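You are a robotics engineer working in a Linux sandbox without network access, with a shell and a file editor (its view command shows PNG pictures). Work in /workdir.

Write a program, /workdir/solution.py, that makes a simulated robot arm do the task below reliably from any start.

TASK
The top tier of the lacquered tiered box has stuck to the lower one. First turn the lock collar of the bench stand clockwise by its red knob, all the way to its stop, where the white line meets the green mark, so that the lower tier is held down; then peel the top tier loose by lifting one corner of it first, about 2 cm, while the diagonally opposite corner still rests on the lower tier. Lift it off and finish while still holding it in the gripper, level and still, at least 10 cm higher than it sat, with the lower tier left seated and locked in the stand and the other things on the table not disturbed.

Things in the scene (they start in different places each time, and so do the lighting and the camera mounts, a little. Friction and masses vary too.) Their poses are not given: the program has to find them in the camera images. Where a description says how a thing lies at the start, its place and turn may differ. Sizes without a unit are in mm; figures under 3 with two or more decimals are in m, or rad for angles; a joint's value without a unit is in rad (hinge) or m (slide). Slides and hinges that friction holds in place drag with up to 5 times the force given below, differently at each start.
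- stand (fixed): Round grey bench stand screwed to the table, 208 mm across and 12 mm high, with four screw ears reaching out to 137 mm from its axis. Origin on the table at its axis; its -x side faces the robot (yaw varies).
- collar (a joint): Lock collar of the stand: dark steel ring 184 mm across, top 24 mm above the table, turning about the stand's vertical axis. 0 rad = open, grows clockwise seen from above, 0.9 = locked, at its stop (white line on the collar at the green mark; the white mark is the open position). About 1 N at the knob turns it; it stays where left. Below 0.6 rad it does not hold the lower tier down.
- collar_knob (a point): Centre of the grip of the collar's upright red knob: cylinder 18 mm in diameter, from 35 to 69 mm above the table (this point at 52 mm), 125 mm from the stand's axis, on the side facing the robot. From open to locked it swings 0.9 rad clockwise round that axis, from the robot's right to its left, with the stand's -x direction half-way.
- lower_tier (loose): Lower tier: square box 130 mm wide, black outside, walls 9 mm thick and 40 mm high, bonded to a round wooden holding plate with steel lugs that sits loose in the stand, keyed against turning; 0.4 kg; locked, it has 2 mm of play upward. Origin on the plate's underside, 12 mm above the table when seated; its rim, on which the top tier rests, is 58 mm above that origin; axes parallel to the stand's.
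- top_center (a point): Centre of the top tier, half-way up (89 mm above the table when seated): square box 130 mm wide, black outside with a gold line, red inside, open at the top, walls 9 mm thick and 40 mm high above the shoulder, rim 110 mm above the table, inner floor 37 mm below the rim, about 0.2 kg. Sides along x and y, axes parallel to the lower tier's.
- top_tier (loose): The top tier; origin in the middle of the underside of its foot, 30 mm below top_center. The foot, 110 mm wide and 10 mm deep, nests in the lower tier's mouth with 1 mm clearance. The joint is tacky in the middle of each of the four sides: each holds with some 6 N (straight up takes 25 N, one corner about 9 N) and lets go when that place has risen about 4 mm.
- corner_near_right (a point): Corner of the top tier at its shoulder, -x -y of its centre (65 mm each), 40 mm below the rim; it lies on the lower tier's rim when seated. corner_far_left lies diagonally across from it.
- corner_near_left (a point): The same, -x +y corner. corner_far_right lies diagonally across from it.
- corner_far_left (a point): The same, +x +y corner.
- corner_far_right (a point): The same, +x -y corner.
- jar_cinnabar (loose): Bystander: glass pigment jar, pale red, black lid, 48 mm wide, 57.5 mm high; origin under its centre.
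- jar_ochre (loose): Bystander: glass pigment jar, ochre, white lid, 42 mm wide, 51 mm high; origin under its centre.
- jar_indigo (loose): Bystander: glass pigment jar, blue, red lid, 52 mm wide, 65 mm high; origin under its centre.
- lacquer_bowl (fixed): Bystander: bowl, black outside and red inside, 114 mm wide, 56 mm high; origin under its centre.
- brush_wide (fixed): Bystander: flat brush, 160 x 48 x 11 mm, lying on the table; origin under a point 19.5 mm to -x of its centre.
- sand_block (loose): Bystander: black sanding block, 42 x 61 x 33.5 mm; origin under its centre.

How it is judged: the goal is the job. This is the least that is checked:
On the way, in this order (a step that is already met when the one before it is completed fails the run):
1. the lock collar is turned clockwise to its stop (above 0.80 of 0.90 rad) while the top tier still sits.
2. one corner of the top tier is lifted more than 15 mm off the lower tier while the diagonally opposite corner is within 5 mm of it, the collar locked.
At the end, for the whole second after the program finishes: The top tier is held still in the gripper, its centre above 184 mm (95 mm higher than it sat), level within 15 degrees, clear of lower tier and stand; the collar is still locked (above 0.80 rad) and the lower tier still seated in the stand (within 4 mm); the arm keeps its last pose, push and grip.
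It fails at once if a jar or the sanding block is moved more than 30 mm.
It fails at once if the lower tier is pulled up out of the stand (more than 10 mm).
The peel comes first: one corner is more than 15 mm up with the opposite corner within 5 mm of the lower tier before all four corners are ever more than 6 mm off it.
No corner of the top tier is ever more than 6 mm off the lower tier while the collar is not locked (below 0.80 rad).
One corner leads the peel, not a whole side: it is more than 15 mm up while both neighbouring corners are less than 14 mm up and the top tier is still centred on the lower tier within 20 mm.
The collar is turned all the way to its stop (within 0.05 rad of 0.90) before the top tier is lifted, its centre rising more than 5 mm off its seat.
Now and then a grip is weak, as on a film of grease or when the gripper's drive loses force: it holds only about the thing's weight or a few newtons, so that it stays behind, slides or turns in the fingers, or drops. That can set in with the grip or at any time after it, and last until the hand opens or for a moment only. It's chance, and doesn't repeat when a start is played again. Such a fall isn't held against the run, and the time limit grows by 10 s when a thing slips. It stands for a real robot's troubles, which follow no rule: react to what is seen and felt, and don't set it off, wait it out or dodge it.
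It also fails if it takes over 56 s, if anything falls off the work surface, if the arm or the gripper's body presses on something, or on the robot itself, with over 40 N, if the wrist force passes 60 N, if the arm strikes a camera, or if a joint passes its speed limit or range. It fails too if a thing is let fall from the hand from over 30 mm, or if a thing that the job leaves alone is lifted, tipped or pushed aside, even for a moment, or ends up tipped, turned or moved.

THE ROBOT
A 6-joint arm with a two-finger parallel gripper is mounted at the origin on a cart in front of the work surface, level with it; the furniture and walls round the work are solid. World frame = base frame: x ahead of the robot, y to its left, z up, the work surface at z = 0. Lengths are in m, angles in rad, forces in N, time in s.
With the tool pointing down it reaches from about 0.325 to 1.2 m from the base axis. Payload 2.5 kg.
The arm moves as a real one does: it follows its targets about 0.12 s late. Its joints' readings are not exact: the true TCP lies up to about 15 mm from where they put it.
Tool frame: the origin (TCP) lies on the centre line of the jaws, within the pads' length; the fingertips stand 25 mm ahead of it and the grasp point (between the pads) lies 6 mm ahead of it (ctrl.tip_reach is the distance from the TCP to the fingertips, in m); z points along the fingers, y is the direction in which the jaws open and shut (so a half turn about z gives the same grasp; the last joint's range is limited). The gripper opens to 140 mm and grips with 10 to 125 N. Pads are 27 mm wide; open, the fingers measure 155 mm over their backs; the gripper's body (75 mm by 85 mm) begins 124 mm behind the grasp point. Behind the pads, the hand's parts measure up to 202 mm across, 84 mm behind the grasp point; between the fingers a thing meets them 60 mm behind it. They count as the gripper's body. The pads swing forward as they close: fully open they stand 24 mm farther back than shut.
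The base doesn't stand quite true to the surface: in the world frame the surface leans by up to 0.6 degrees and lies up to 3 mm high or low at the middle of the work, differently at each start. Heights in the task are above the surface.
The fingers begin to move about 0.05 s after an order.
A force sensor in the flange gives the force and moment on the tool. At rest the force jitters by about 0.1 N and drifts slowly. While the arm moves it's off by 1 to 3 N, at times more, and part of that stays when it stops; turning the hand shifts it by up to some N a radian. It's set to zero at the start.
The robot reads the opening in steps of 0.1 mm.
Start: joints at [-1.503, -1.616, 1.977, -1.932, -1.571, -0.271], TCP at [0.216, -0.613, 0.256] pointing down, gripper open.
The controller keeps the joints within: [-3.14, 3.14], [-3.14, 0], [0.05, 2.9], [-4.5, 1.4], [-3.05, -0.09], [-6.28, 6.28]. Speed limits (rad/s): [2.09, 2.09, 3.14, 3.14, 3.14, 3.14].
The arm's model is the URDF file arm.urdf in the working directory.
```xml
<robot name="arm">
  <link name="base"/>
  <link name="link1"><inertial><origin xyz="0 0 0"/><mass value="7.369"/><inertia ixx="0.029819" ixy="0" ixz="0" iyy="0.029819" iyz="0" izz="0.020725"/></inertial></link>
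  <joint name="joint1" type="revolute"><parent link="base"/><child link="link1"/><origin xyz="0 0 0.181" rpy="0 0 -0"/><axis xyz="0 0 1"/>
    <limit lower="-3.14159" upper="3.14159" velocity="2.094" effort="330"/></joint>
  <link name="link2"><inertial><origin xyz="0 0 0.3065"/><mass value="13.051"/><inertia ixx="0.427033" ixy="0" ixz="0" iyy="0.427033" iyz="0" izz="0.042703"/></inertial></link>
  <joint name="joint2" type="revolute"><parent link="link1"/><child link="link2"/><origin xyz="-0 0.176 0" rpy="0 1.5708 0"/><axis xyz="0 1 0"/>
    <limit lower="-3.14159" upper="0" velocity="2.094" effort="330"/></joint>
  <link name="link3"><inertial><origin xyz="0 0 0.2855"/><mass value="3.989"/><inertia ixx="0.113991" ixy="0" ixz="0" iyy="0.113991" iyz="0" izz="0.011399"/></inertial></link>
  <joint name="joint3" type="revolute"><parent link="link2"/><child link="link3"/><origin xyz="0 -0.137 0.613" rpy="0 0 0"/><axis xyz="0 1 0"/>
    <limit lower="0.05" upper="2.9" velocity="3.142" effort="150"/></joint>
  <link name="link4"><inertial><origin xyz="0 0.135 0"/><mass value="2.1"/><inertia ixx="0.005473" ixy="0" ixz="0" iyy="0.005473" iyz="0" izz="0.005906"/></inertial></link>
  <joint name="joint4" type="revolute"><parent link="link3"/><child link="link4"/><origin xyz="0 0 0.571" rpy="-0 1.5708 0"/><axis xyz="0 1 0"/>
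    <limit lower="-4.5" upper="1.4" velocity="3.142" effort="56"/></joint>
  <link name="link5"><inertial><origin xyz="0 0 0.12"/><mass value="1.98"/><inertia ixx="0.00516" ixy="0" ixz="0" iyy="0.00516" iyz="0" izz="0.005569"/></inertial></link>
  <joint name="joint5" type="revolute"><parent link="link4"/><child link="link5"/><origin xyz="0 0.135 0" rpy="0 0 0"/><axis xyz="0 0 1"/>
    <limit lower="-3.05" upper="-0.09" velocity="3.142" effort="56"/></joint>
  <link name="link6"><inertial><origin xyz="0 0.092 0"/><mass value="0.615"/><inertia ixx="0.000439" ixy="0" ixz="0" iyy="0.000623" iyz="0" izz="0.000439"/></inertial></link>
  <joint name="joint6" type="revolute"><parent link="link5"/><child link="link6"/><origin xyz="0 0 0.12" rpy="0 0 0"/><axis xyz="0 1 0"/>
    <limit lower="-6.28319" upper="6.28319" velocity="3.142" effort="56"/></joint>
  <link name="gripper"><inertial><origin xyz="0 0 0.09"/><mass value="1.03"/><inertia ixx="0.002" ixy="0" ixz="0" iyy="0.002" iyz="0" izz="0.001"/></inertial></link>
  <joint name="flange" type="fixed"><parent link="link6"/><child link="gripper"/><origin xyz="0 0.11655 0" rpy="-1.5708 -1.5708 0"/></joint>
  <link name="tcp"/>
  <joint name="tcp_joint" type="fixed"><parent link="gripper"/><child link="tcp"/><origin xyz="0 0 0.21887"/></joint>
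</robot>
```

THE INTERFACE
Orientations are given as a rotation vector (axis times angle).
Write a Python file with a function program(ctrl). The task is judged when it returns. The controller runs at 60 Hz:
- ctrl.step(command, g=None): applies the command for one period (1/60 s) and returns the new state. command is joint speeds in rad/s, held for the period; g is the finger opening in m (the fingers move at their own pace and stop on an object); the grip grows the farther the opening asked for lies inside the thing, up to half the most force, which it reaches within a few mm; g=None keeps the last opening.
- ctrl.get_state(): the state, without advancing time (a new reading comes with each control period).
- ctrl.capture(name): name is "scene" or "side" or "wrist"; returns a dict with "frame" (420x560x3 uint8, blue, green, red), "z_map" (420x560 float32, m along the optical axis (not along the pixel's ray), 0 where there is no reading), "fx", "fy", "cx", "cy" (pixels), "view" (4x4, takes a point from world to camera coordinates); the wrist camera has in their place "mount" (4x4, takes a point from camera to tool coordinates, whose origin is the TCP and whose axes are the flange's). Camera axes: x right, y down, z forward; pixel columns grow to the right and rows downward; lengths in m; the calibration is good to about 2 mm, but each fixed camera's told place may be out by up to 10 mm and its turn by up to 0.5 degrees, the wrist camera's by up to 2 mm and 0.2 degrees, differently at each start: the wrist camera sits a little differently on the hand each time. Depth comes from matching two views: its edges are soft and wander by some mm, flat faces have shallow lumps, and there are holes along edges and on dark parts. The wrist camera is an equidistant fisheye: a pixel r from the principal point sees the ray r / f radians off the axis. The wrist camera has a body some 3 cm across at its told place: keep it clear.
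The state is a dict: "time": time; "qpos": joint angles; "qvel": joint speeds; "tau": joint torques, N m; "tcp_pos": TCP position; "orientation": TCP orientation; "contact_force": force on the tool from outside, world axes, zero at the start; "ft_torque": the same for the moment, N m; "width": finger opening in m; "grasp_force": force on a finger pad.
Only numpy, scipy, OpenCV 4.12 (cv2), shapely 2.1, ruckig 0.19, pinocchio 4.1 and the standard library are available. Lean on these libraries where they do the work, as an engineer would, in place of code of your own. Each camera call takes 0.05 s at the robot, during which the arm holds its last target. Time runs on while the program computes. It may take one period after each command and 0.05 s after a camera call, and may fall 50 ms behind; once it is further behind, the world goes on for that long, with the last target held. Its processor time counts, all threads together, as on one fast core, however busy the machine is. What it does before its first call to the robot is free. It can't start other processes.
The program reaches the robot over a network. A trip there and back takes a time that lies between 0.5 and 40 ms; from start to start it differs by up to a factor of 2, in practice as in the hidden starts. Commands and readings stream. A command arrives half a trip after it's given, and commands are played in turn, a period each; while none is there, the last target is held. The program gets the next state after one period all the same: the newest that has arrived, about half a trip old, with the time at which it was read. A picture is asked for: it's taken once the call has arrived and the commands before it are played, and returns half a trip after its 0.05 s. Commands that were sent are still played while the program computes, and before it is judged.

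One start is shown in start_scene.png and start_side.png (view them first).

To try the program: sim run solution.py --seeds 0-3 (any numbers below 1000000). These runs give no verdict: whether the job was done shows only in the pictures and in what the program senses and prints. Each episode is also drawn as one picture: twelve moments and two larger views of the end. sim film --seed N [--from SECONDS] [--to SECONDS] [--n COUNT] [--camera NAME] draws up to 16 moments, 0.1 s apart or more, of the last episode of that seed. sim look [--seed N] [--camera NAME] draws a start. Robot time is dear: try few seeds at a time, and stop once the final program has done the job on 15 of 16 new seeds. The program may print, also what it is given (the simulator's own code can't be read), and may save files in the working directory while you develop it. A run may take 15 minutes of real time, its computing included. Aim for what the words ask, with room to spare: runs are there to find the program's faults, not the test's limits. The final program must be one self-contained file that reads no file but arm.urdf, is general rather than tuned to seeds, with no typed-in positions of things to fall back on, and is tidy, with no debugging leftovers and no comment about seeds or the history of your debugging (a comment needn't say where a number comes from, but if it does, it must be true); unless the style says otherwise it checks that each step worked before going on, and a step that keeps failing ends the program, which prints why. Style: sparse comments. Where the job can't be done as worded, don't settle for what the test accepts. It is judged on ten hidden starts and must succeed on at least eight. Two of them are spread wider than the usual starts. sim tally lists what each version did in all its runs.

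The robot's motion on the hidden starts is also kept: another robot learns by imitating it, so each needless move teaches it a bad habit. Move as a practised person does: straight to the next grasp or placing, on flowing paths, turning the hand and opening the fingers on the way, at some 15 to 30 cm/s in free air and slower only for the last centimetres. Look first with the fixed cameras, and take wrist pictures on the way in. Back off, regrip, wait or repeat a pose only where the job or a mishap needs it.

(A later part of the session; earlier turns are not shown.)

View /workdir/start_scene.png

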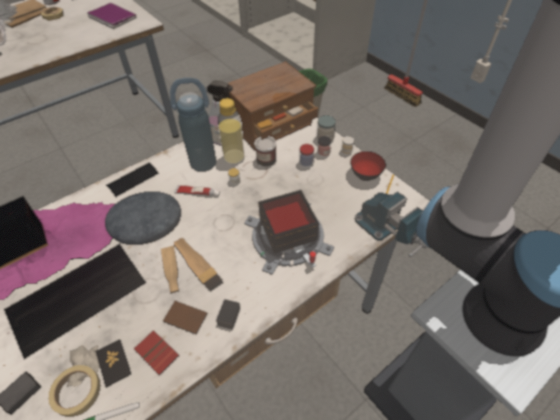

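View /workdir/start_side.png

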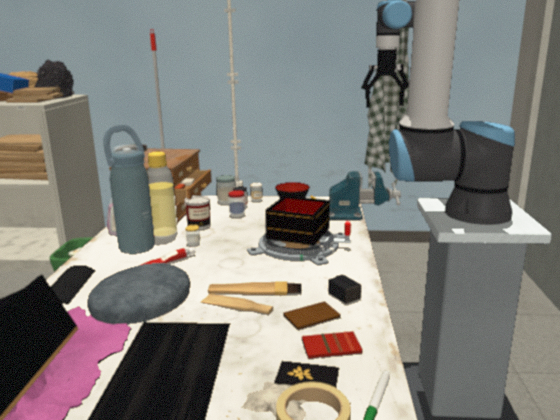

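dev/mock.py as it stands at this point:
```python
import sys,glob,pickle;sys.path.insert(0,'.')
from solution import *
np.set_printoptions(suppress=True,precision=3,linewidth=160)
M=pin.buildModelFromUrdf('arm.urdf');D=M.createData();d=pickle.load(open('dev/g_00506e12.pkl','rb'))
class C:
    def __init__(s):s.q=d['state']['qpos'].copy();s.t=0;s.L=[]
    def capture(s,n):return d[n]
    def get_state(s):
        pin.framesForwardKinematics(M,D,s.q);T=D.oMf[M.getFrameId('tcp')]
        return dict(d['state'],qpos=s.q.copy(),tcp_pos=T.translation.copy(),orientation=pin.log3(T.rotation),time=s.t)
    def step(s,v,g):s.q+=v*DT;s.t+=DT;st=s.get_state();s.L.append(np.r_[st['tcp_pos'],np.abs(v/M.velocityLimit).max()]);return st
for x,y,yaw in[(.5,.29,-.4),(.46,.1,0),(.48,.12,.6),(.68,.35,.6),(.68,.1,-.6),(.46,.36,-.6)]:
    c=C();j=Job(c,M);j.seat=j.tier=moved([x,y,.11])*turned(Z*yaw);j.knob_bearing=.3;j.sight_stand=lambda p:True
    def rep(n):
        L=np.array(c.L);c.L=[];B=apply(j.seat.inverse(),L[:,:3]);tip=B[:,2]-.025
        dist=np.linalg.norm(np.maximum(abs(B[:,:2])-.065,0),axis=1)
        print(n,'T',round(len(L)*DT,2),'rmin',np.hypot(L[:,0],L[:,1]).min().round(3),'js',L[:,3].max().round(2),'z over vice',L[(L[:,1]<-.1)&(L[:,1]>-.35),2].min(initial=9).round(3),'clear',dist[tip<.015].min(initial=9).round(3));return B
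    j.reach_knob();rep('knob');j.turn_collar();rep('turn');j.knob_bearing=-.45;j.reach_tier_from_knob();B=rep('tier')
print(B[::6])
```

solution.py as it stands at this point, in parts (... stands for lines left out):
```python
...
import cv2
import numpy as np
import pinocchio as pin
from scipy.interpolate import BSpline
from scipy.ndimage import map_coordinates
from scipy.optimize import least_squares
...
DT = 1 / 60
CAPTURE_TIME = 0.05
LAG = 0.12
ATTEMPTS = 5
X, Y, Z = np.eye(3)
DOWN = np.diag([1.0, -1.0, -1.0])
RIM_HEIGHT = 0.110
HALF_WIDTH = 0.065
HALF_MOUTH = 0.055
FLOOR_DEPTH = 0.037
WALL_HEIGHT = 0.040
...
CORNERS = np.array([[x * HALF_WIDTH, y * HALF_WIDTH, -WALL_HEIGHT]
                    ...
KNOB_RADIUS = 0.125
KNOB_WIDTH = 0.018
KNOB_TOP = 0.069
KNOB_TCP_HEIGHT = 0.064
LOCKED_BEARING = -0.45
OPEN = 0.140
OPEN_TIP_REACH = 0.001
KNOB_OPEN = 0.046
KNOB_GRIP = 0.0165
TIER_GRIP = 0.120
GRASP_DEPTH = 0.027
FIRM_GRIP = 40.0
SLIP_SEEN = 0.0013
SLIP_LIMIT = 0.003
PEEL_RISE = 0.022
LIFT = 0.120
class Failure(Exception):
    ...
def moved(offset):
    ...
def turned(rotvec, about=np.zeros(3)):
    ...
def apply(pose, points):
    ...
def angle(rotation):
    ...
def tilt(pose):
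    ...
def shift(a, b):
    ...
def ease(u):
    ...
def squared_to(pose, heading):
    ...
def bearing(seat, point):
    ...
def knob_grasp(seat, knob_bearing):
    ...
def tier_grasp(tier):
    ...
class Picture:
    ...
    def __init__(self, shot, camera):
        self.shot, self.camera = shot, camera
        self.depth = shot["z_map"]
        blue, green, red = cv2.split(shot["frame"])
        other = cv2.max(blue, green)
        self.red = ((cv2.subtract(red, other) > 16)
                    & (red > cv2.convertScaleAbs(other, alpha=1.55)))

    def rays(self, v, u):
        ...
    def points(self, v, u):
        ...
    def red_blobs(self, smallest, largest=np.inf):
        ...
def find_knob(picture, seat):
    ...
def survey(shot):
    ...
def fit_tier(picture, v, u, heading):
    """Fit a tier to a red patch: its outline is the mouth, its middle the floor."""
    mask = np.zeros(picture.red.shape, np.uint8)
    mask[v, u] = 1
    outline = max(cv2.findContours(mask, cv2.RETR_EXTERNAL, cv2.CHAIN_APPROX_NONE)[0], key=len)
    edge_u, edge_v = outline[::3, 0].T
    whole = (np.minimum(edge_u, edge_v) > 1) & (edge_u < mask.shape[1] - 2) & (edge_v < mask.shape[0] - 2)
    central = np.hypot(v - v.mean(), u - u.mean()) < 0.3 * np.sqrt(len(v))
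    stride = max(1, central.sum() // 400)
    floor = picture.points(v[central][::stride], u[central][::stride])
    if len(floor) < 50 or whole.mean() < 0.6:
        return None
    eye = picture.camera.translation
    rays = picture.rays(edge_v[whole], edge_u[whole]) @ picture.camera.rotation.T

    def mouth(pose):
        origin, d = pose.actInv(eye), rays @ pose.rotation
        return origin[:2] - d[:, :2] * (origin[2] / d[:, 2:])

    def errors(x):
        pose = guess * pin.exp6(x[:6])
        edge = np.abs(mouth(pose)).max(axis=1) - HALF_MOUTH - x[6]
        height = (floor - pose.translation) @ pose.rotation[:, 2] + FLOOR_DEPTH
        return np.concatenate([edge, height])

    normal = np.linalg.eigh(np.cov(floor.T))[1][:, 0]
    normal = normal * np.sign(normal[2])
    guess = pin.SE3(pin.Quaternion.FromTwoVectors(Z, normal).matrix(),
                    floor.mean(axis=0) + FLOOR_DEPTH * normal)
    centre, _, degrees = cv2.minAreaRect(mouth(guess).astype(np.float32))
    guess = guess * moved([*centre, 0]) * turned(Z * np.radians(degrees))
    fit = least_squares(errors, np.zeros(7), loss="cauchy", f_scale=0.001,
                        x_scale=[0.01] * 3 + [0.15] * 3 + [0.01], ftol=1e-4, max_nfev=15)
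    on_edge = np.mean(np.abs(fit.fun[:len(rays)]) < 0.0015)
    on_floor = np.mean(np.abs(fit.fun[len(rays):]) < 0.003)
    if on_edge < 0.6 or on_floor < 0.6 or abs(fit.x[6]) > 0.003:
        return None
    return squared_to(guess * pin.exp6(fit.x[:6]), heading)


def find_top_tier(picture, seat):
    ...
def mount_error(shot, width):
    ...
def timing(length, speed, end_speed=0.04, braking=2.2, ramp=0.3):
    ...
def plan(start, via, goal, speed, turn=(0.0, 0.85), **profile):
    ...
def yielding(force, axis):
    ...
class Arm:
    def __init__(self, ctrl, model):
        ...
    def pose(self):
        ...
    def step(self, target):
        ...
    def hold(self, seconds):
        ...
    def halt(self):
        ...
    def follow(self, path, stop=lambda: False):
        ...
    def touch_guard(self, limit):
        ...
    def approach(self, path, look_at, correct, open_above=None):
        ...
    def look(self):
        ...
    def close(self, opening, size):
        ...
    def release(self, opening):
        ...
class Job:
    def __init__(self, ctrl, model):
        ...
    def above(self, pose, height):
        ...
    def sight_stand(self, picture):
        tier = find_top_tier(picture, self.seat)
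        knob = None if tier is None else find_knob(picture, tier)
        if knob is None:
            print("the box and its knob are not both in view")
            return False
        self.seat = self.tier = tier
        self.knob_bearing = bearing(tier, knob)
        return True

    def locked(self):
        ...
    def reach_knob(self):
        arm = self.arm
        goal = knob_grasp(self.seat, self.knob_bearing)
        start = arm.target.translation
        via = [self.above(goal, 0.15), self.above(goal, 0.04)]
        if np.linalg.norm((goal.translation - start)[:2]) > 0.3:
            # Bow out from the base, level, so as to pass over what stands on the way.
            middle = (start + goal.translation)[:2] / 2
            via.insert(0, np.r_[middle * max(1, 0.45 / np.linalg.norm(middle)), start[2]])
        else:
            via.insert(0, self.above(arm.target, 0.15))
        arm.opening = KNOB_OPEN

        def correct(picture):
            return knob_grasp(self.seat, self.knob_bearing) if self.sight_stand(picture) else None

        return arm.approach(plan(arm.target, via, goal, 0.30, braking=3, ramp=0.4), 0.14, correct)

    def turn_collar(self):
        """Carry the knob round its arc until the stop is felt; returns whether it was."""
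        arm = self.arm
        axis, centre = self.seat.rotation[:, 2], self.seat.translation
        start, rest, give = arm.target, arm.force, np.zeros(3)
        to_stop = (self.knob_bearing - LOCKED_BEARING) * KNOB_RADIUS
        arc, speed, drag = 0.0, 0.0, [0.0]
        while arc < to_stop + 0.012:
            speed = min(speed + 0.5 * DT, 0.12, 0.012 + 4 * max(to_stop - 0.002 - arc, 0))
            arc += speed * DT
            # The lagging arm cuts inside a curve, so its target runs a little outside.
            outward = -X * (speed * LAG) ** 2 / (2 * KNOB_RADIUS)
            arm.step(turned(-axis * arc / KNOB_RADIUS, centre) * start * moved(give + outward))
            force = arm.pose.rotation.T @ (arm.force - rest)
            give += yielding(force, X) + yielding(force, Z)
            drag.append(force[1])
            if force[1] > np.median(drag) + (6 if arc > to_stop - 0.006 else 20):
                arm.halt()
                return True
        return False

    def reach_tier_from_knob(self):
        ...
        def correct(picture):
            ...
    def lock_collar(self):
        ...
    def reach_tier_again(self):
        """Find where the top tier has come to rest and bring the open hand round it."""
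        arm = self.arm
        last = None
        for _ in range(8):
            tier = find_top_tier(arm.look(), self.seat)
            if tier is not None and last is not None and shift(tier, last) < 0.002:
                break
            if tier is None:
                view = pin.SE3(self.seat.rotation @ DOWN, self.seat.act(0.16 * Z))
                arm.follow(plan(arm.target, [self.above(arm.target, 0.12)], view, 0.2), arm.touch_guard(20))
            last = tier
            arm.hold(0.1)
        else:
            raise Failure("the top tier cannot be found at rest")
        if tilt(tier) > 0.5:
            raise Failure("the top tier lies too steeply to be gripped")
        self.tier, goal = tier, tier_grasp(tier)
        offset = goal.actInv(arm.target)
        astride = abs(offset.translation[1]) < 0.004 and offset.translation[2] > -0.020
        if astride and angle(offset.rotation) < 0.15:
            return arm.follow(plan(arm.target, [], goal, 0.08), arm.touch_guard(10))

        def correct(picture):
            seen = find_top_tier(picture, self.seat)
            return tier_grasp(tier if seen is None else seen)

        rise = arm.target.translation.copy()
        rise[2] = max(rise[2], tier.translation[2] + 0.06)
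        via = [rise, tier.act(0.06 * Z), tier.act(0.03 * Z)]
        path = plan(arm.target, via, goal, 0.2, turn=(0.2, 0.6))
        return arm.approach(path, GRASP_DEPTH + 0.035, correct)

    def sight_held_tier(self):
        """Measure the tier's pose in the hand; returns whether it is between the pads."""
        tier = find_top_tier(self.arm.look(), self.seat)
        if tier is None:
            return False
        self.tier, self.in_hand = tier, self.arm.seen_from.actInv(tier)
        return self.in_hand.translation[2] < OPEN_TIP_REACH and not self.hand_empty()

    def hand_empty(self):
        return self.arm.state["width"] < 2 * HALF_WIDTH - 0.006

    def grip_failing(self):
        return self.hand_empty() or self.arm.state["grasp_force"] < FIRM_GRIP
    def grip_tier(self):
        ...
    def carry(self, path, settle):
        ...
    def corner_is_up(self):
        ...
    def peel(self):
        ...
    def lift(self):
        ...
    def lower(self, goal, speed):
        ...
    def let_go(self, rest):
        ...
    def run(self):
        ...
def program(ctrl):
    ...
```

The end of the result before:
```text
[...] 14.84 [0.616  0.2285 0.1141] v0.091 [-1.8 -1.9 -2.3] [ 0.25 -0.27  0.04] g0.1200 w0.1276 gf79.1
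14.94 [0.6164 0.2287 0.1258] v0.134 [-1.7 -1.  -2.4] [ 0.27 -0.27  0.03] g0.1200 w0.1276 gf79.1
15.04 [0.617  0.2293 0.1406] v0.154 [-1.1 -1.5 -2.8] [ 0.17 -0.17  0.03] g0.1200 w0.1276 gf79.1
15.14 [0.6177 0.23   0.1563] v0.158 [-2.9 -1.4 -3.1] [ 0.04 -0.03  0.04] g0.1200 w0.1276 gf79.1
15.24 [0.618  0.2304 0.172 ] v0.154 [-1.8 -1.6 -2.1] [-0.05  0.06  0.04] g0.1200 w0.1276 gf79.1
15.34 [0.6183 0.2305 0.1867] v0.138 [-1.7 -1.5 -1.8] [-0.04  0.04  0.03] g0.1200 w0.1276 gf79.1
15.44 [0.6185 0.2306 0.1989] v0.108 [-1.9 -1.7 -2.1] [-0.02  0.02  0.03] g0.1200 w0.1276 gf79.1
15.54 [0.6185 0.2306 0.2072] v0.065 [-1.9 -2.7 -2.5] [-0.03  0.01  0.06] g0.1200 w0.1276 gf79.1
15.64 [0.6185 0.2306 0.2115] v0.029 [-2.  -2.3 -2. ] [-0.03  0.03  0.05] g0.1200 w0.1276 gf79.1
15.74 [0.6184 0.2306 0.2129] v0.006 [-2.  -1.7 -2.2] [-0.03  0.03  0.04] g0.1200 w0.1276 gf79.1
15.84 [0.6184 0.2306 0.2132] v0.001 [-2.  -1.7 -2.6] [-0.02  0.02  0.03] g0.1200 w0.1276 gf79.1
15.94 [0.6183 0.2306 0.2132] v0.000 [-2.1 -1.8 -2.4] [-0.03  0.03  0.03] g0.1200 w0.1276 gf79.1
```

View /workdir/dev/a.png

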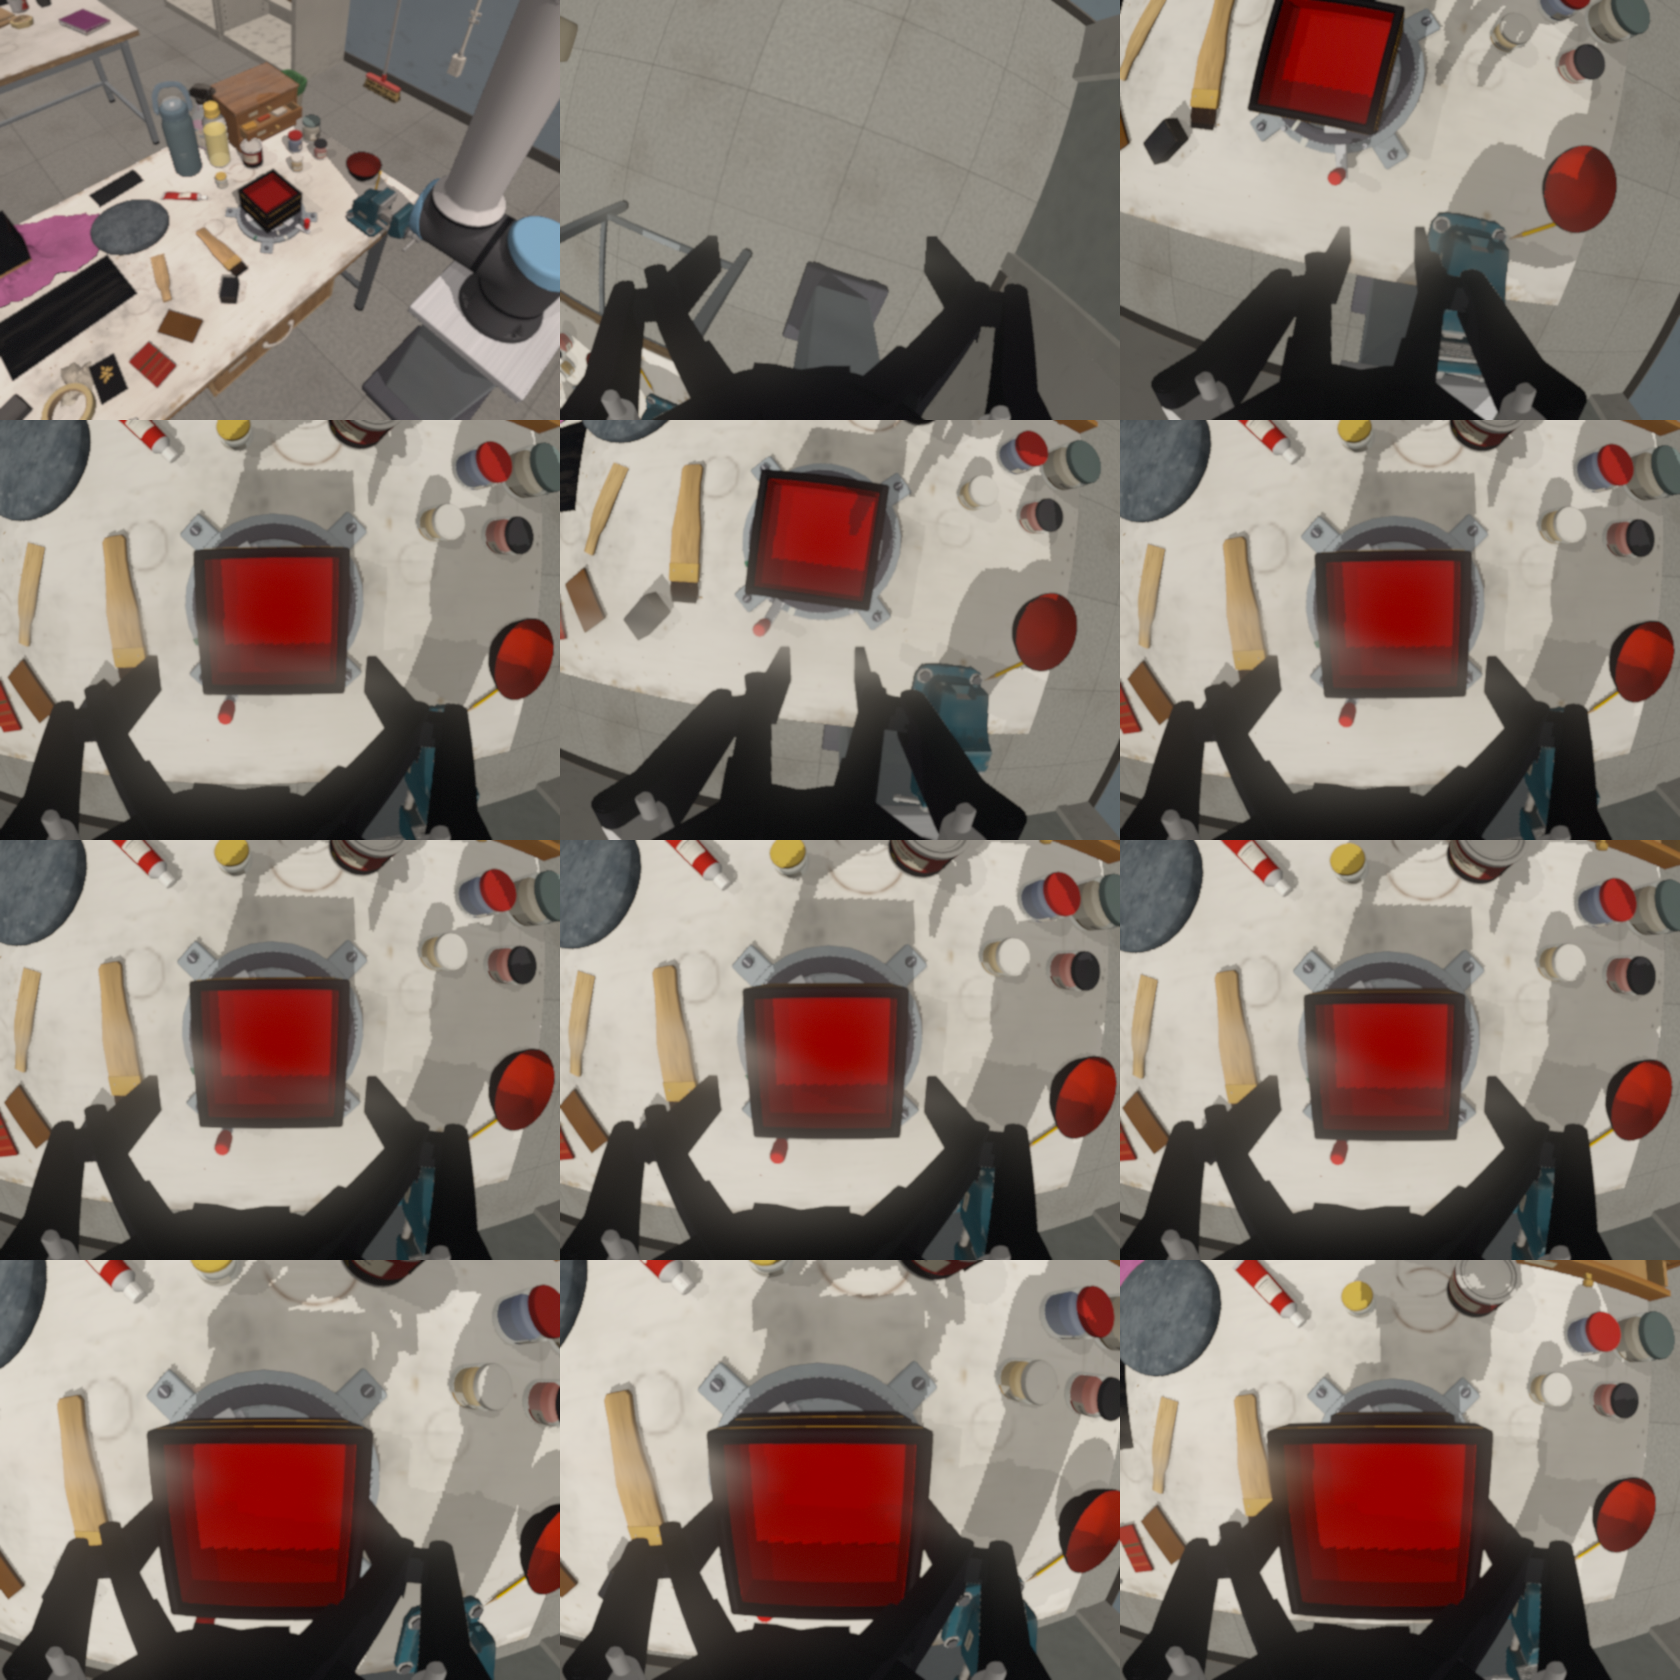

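```bash
cd /workdir; cp solution.py dev/old.py; python - <<'E'
s=open('solution.py').read()
def r(a,b):
    global s
    assert s.count(a)==1,a
    s=s.replace(a,b)
r("""        other = cv2.max(blue, green)
        self.red = ((cv2.subtract(red, other) > 16)
                    & (red > cv2.convertScaleAbs(other, alpha=1.55)))
""","""        # Differences survive haze on the lens; taking off the yellow rules out wood and gold.
        redness = cv2.subtract(cv2.subtract(red, cv2.max(blue, green)), cv2.subtract(green, blue))
        self.red = cv2.blur(redness, (3, 3)) > 13
""")
open('solution.py','w').write(s)
E
cat > dev/t2.py <<'E'
import sys,glob,pickle,time;sys.path[:0]=['.','dev']
import solution as S,old as O,numpy as np,pinocchio as pin,cv2
rng=np.random.default_rng(0);V,U=np.mgrid[:420,:560]
def haze(w,n):
    f=w['frame'].astype(np.float32)
    for _ in range(n):
        a=rng.uniform(.3,.55)*np.exp(-((U-rng.uniform(150,400))**2+(V-rng.uniform(50,350))**2)/2/rng.uniform(30,70)**2)[...,None]
        f=f*(1-a)+a*np.array([170,180,188])
    return dict(w,frame=f.astype(np.uint8))
res={};ims=[]
for fn in sorted(glob.glob('dev/r_*.pkl')):
    log,pics,ev=pickle.load(open(fn,'rb'));T=np.array([l[0]['time'] for l in log])
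    so=O.survey(pics[0][2]);sn=S.survey(pics[0][2])
    print(fn,sn and ((sn[0].translation-so[0].translation).round(4),round(S.bearing(*sn)-S.bearing(*so),3)),end=' ')
    seat=so[0]
    for j,(t,n,w) in enumerate(pics[2:]):
        s=log[np.abs(T-(t-.05)).argmin()][0];C=pin.SE3(pin.exp3(s['orientation']),s['tcp_pos'])*pin.SE3(w['mount'])
        p=S.Picture(w,C);ref=S.find_top_tier(p,seat)
        if fn.endswith('536983.pkl') or j==1:ims.append(cv2.resize(np.where(p.red[...,None],(0,255,0),w['frame']).astype(np.uint8),None,fx=.5,fy=.5))
        if ref is None:print('MISS',j,end=' ');continue
        k=S.find_knob(p,ref) if j<2 else None
        if j<2:print(k is not None and round(S.bearing(ref,k),3),end=' ')
        for M in(S,O):
          for h in(0,2):
            p=M.Picture(haze(w,h),C);r=M.find_top_tier(p,seat)
            kk=M.find_knob(p,r) if r is not None and k is not None else None
            res.setdefault((M.__name__,h),[]).append((np.nan if r is None else S.shift(r,ref)*1e3,0 if k is None else np.nan if kk is None else abs(S.bearing(ref,k)-S.bearing(r,kk))))
    print()
for k,v in res.items():v=np.array(v);print(k,len(v),np.isnan(v).sum(0),np.nanpercentile(v,[50,90,100],axis=0).T.round(3).tolist())
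ims=ims[:36];ims+=[ims[0]*0]*(-len(ims)%6);cv2.imwrite('dev/a.png',np.vstack([np.hstack(ims[i:i+6]) for i in range(0,len(ims),6)]))
E
python dev/t2.py
cat > dev/mock2.py <<'E'
exec(open('dev/mock.py').read().split('for x,y,yaw')[0])
w=d['wrist']
for x,y in[(.48,.12),(.48,.33),(.68,.33),(.68,.1)]:
  for yaw in(-.7,0,.4,.7):
    c=C();j=Job(c,M);j.seat=j.tier=moved([x,y,.11])*turned(Z*yaw);j.knob_bearing=.45;H=[];st=j.arm.step
    j.arm.step=lambda t:(H.append(t),st(t))
    def ss(p):
        P=apply((H[-8]*pin.SE3(w['mount'])).inverse()*j.seat,np.r_[CORNERS*[.85,.85,0],[[0,0,0]]]);o=np.hypot(P[:,0],P[:,1]);k=np.arctan2(o,P[:,2])/o*325
        print(x,y,yaw,(279+P[:,0]*k).round(),(209+P[:,1]*k).round(),H[-8].translation[2].round(3));return True
    j.sight_stand=ss;j.reach_knob()
E
python dev/mock2.py
```

View /workdir/dev/a.png

```text
dev/r_526979.pkl (array([ 0.,  0., -0.]), np.float64(-0.001)) 0.356 -0.427 
dev/r_527105.pkl (array([ 0.,  0., -0.]), np.float64(0.001)) 0.196 -0.447 
dev/r_529273.pkl (array([0., 0., 0.]), np.float64(-0.005)) 0.282 -0.449 
dev/r_529498.pkl (array([ 0.,  0., -0.]), np.float64(0.003)) 0.321 -0.407 
dev/r_533269.pkl (array([0., 0., 0.]), np.float64(0.001)) 0.444 -0.449 
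dev/r_533475.pkl (array([0., 0., 0.]), np.float64(0.003)) 0.291 -0.449 
dev/r_534644.pkl (array([0., 0., 0.]), np.float64(0.003)) 0.354 -0.446 
dev/r_536875.pkl (array([ 0.,  0., -0.]), np.float64(-0.002)) 0.347 -0.453 
dev/r_536983.pkl (array([ 0.,  0., -0.]), np.float64(0.002)) 0.249 -0.46 
dev/r_538451.pkl (array([0., 0., 0.]), np.float64(0.007)) 0.214 -0.453 
dev/r_539759.pkl (array([0., 0., 0.]), np.float64(-0.005)) 0.2 -0.446 
dev/r_540938.pkl (array([ 0.,  0., -0.]), np.float64(-0.002)) 0.323 -0.447 
dev/r_541909.pkl (array([0., 0., 0.]), np.float64(0.003)) 0.376 -0.448 
dev/r_543830.pkl (array([0., 0., 0.]), np.float64(-0.003)) 0.309 -0.451 
dev/r_545787.pkl (array([0., 0., 0.]), np.float64(0.005)) 0.175 -0.444 
dev/r_565595.pkl (array([ 0.,  0., -0.]), np.float64(0.002)) 0.245 -0.448 
dev/r_566342.pkl (array([0., 0., 0.]), np.float64(0.015)) 0.221 -0.448 
dev/r_569575.pkl (array([ 0.,  0., -0.]), np.float64(-0.007)) 0.43 -0.448 
('solution', 0) 127 [0 0] [[0.0, 0.0, 0.0], [0.0, 0.0, 0.0]]
('solution', 2) 127 [0 0] [[0.347, 0.639, 1.383], [0.0, 0.001, 0.006]]
('old', 0) 127 [2 1] [[0.325, 0.69, 1.823], [0.0, 0.002, 0.009]]
('old', 2) 127 [8 2] [[0.566, 0.986, 1.986], [0.0, 0.003, 0.021]]
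0.48 0.12 -0.7 [223. 127. 271. 170. 194.] [179. 135.  74.  34. 104.] 0.219
0.48 0.12 0 [233. 135. 280. 179. 204.] [128.  89.  25.  -9.  55.] 0.221
0.48 0.12 0.4 [256. 154. 301. 199. 226.] [106.  69.   6. -27.  35.] 0.222
0.48 0.12 0.7 [279. 174. 321. 218. 247.] [ 98.  61.  -1. -34.  27.] 0.223
0.48 0.33 -0.7 [219. 122. 268. 166. 190.] [189. 144.  84.  42. 113.] 0.215
0.48 0.33 0 [221. 125. 271. 171. 194.] [132.  91.  28.  -8.  58.] 0.216
0.48 0.33 0.4 [243. 144. 293. 193. 216.] [104.  63.   4. -31.  31.] 0.217
0.48 0.33 0.7 [267. 165. 316. 215. 240.] [ 90.  49.  -7. -43.  18.] 0.218
0.68 0.33 -0.7 [214. 119. 264. 164. 187.] [162. 118.  57.  18.  86.] 0.216
0.68 0.33 0 [238. 140. 289. 189. 212.] [109.  68.   8. -28.  35.] 0.217
0.68 0.33 0.4 [270. 168. 319. 218. 243.] [ 89.  47.  -7. -45.  17.] 0.218
0.68 0.33 0.7 [296. 191. 344. 242. 268.] [ 86.  42.  -8. -49.  13.] 0.218
0.68 0.1 -0.7 [225. 129. 275. 174. 198.] [150. 107.  46.   8.  75.] 0.219
0.68 0.1 0 [252. 151. 300. 199. 223.] [109.  69.   9. -26.  36.] 0.22
0.68 0.1 0.4 [278. 175. 324. 222. 249.] [ 96.  56.  -1. -38.  24.] 0.221
0.68 0.1 0.7 [301. 195. 345. 242. 271.] [ 95.  53.  -1. -39.  23.] 0.221
```

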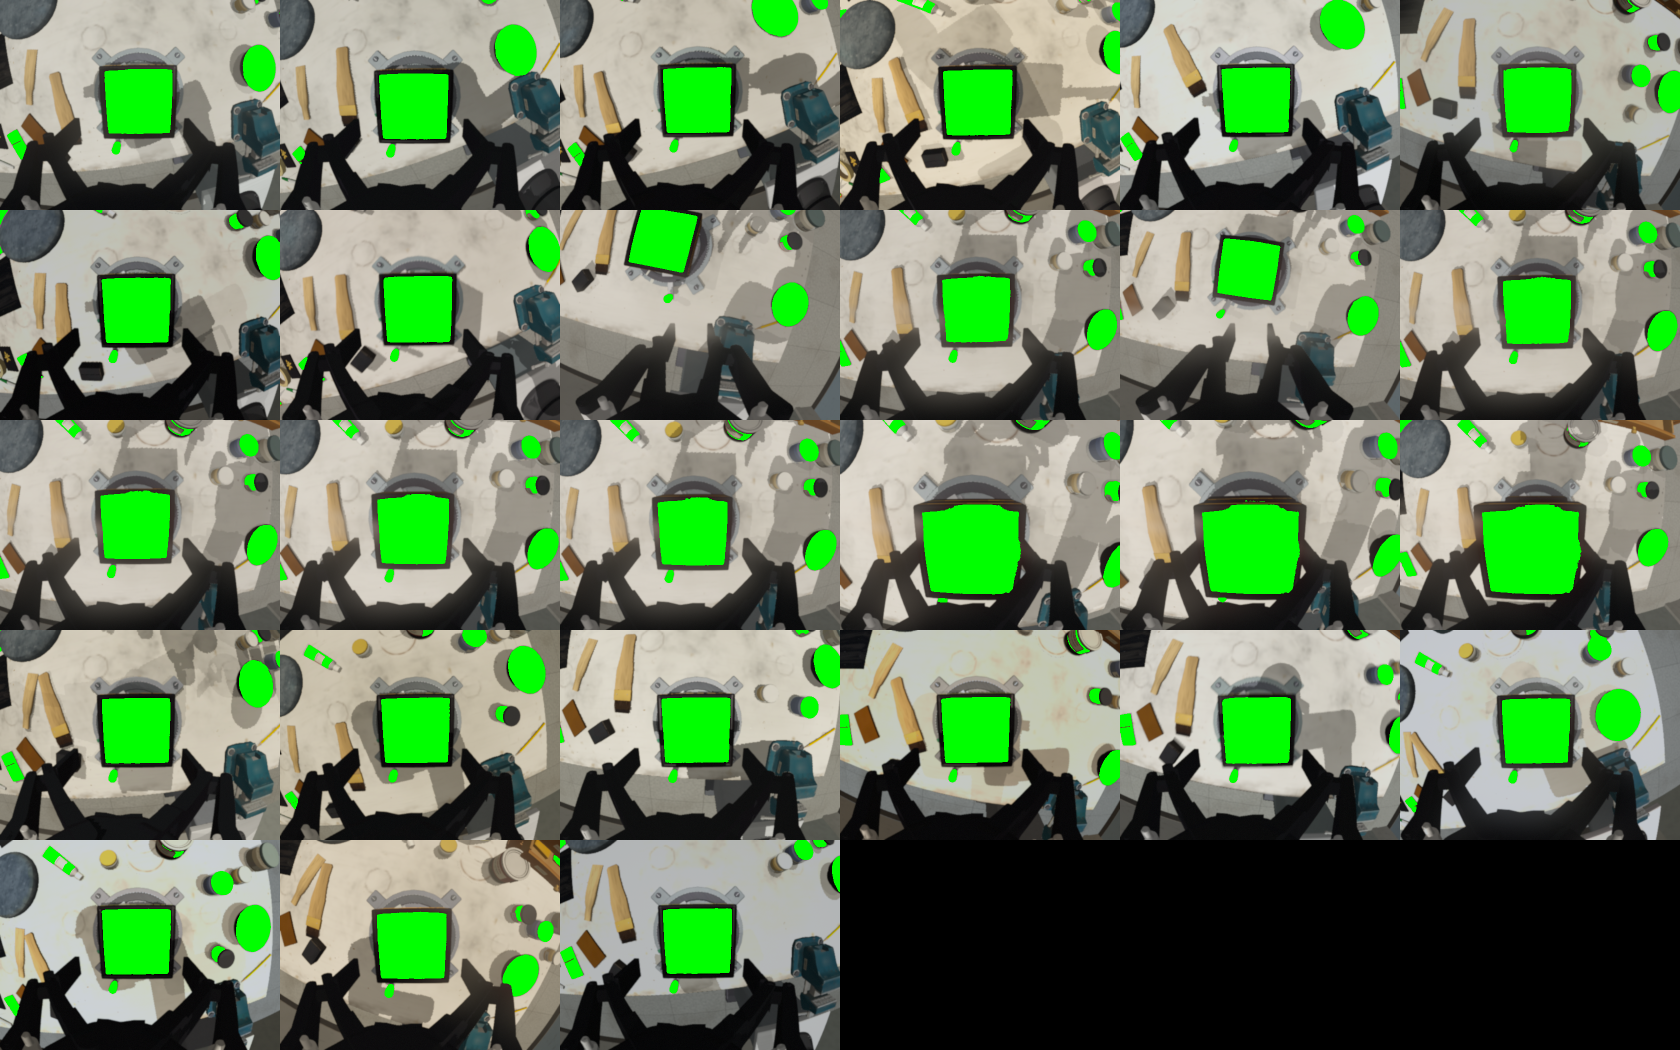

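```bash
cd /workdir; python - <<'E'
s=open('solution.py').read()
def r(a,b):
    global s
    assert s.count(a)==1,a
    s=s.replace(a,b)
r("""        self.red = cv2.blur(redness, (3, 3)) > 13
""","""        glow = cv2.convertScaleAbs(cv2.blur(redness, (25, 25)), alpha=0.17, beta=12)
        self.red = cv2.blur(redness, (3, 3)) > glow
""")
r("via = [self.above(goal, 0.15), self.above(goal, 0.04)]","""# Passing a little towards the box keeps it in the wrist camera's view.
        via = [self.above(goal * moved(0.04 * X), 0.16), self.above(goal, 0.04)]""")
r("ramp=0.4), 0.14, correct)","ramp=0.4), 0.13, correct)")
r("""    centre, _, degrees = cv2.minAreaRect(mouth(guess).astype(np.float32))
    guess = guess * moved([*centre, 0]) * turned(Z * np.radians(degrees))
""","""    guess = guess * turned(Z * np.radians(cv2.minAreaRect(mouth(guess).astype(np.float32))[2]))
    # Start from the sides nearest the picture's middle: the far ones may be cut off.
    seen = mouth(guess)
    inner = seen[np.argmin(np.hypot(edge_u[whole] - picture.shot["cx"], edge_v[whole] - picture.shot["cy"]))]
    low, high = seen.min(axis=0), seen.max(axis=0)
    guess = guess * moved([*np.where(inner - low < high - inner, low + HALF_MOUTH, high - HALF_MOUTH), 0])
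""")
r("""        knob = None if tier is None else find_knob(picture, tier)
        if knob is None:
            print("the box and its knob are not both in view")
            return False
        self.seat = self.tier = tier
        self.knob_bearing = bearing(tier, knob)
        return True
""","""        if tier is None:
            print("the wrist camera does not show the box")
            return False
        self.seat = self.tier = tier
        knob = find_knob(picture, tier)
        if knob is None:
            print("the wrist camera does not show the knob")
        else:
            self.knob_bearing = bearing(tier, knob)
        return True
""")
r("""                arm.halt()
                return True
""","""                arm.halt()
                self.knob_bearing = bearing(self.seat, arm.pose.translation)
                return True
""")
open('solution.py','w').write(s)
s=open('dev/t2.py').read()
s=s.replace("        for M in(S,O):","""        if j==0:
            v0=np.nonzero(p.red[:,120:400].sum(1)>40)[0][0]
            for cut in(20,40,55):
                n=v0+cut;w2=dict(w,frame=np.roll(w['frame'],-n,0),z_map=np.roll(w['z_map'],-n,0),cy=w['cy']-n);w2['frame'][-n:]=0
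                r=S.find_top_tier(S.Picture(w2,C),seat);res.setdefault(('crop',cut),[]).append((np.nan if r is None else S.shift(r,ref)*1e3,0))
        for M in(S,O):""")
open('dev/t2.py','w').write(s)
E
python dev/t2.py; python dev/mock2.py; python dev/mock.py | grep knob
```

View /workdir/dev/a.png

```text
dev/r_526979.pkl (array([0., 0., 0.]), np.float64(-0.001)) 0.36 -0.427 
dev/r_527105.pkl (array([ 0.,  0., -0.]), np.float64(-0.005)) 0.195 -0.447 
dev/r_529273.pkl (array([0., 0., 0.]), np.float64(-0.005)) 0.281 -0.449 
dev/r_529498.pkl (array([ 0.,  0., -0.]), np.float64(0.003)) 0.321 -0.406 
dev/r_533269.pkl (array([0., 0., 0.]), np.float64(0.001)) 0.443 -0.445 
dev/r_533475.pkl (array([0., 0., 0.]), np.float64(0.003)) 0.3 -0.449 
dev/r_534644.pkl (array([0., 0., 0.]), np.float64(0.003)) 0.355 -0.449 
dev/r_536875.pkl (array([ 0.,  0., -0.]), np.float64(-0.002)) 0.347 -0.451 
dev/r_536983.pkl (array([0., 0., 0.]), np.float64(0.002)) 0.249 -0.454 
dev/r_538451.pkl (array([ 0.,  0., -0.]), np.float64(0.007)) 0.213 -0.45 
dev/r_539759.pkl (array([ 0.,  0., -0.]), np.float64(-0.005)) 0.199 -0.447 
dev/r_540938.pkl (array([ 0.,  0., -0.]), np.float64(-0.002)) 0.324 -0.447 
dev/r_541909.pkl (array([0., 0., 0.]), np.float64(0.003)) 0.376 -0.449 
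dev/r_543830.pkl (array([0., 0., 0.]), np.float64(-0.003)) 0.305 -0.45 
dev/r_545787.pkl (array([0., 0., 0.]), np.float64(0.005)) 0.176 -0.446 
dev/r_565595.pkl (array([0., 0., 0.]), np.float64(0.003)) 0.247 -0.447 
dev/r_566342.pkl (array([0., 0., 0.]), np.float64(0.015)) 0.223 -0.447 
dev/r_569575.pkl (array([ 0.,  0., -0.]), np.float64(-0.007)) 0.432 -0.446 
('crop', 20) 18 [0 0] [[0.486, 1.021, 1.103], [0.0, 0.0, 0.0]]
('crop', 40) 18 [0 0] [[0.49, 0.944, 1.57], [0.0, 0.0, 0.0]]
('crop', 55) 18 [1 0] [[0.689, 1.078, 1.184], [0.0, 0.0, 0.0]]
('solution', 0) 127 [0 0] [[0.0, 0.0, 0.0], [0.0, 0.0, 0.0]]
('solution', 2) 127 [1 1] [[0.347, 0.617, 1.131], [0.0, 0.002, 0.005]]
('old', 0) 127 [2 1] [[0.285, 0.521, 2.106], [0.0, 0.001, 0.007]]
('old', 2) 127 [8 2] [[0.571, 0.946, 1.929], [0.0, 0.003, 0.021]]
0.48 0.12 -0.7 [241. 141. 291. 186. 212.] [193. 147.  87.  42. 116.] 0.214
0.48 0.12 0 [245. 145. 294. 191. 217.] [153. 110.  48.   9.  77.] 0.219
0.48 0.12 0.4 [265. 163. 313. 209. 236.] [136.  93.  33.  -6.  61.] 0.22
0.48 0.12 0.7 [284. 180. 330. 226. 254.] [128.  86.  27. -12.  53.] 0.222
0.48 0.33 -0.7 [237. 137. 288. 182. 208.] [201. 154.  94.  49. 123.] 0.21
0.48 0.33 0 [234. 135. 285. 182. 206.] [156. 111.  50.  10.  79.] 0.215
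0.48 0.33 0.4 [253. 152. 304. 201. 225.] [133.  88.  30. -10.  57.] 0.216
0.48 0.33 0.7 [273. 170. 323. 220. 245.] [120.  75.  20. -21.  45.] 0.218
0.68 0.33 -0.7 [231. 132. 282. 178. 203.] [180. 134.  74.  31. 103.] 0.213
0.68 0.33 0 [246. 146. 298. 195. 219.] [135.  91.  32.  -8.  59.] 0.217
0.68 0.33 0.4 [274. 171. 325. 222. 247.] [120.  74.  20. -22.  44.] 0.217
0.68 0.33 0.7 [296. 191. 346. 243. 269.] [116.  69.  18. -26.  40.] 0.218
0.68 0.1 -0.7 [240. 141. 291. 187. 212.] [171. 126.  66.  23.  94.] 0.216
0.68 0.1 0 [259. 158. 308. 205. 231.] [135.  92.  34.  -6.  60.] 0.22
0.68 0.1 0.4 [282. 179. 331. 227. 254.] [126.  82.  26. -15.  51.] 0.221
0.68 0.1 0.7 [302. 197. 349. 246. 273.] [126.  80.  27. -17.  50.] 0.221
knob T 4.37 rmin 0.393 js 0.38 z over vice 0.256 clear 0.046
knob T 3.57 rmin 0.346 js 0.38 z over vice 0.25 clear 0.049
knob T 3.5 rmin 0.395 js 0.37 z over vice 0.248 clear 0.052
knob T 4.42 rmin 0.451 js 0.33 z over vice 0.256 clear 0.053
knob T 4.0 rmin 0.461 js 0.32 z over vice 0.254 clear 0.048
knob T 4.67 rmin 0.386 js 0.39 z over vice 0.257 clear 0.043
```

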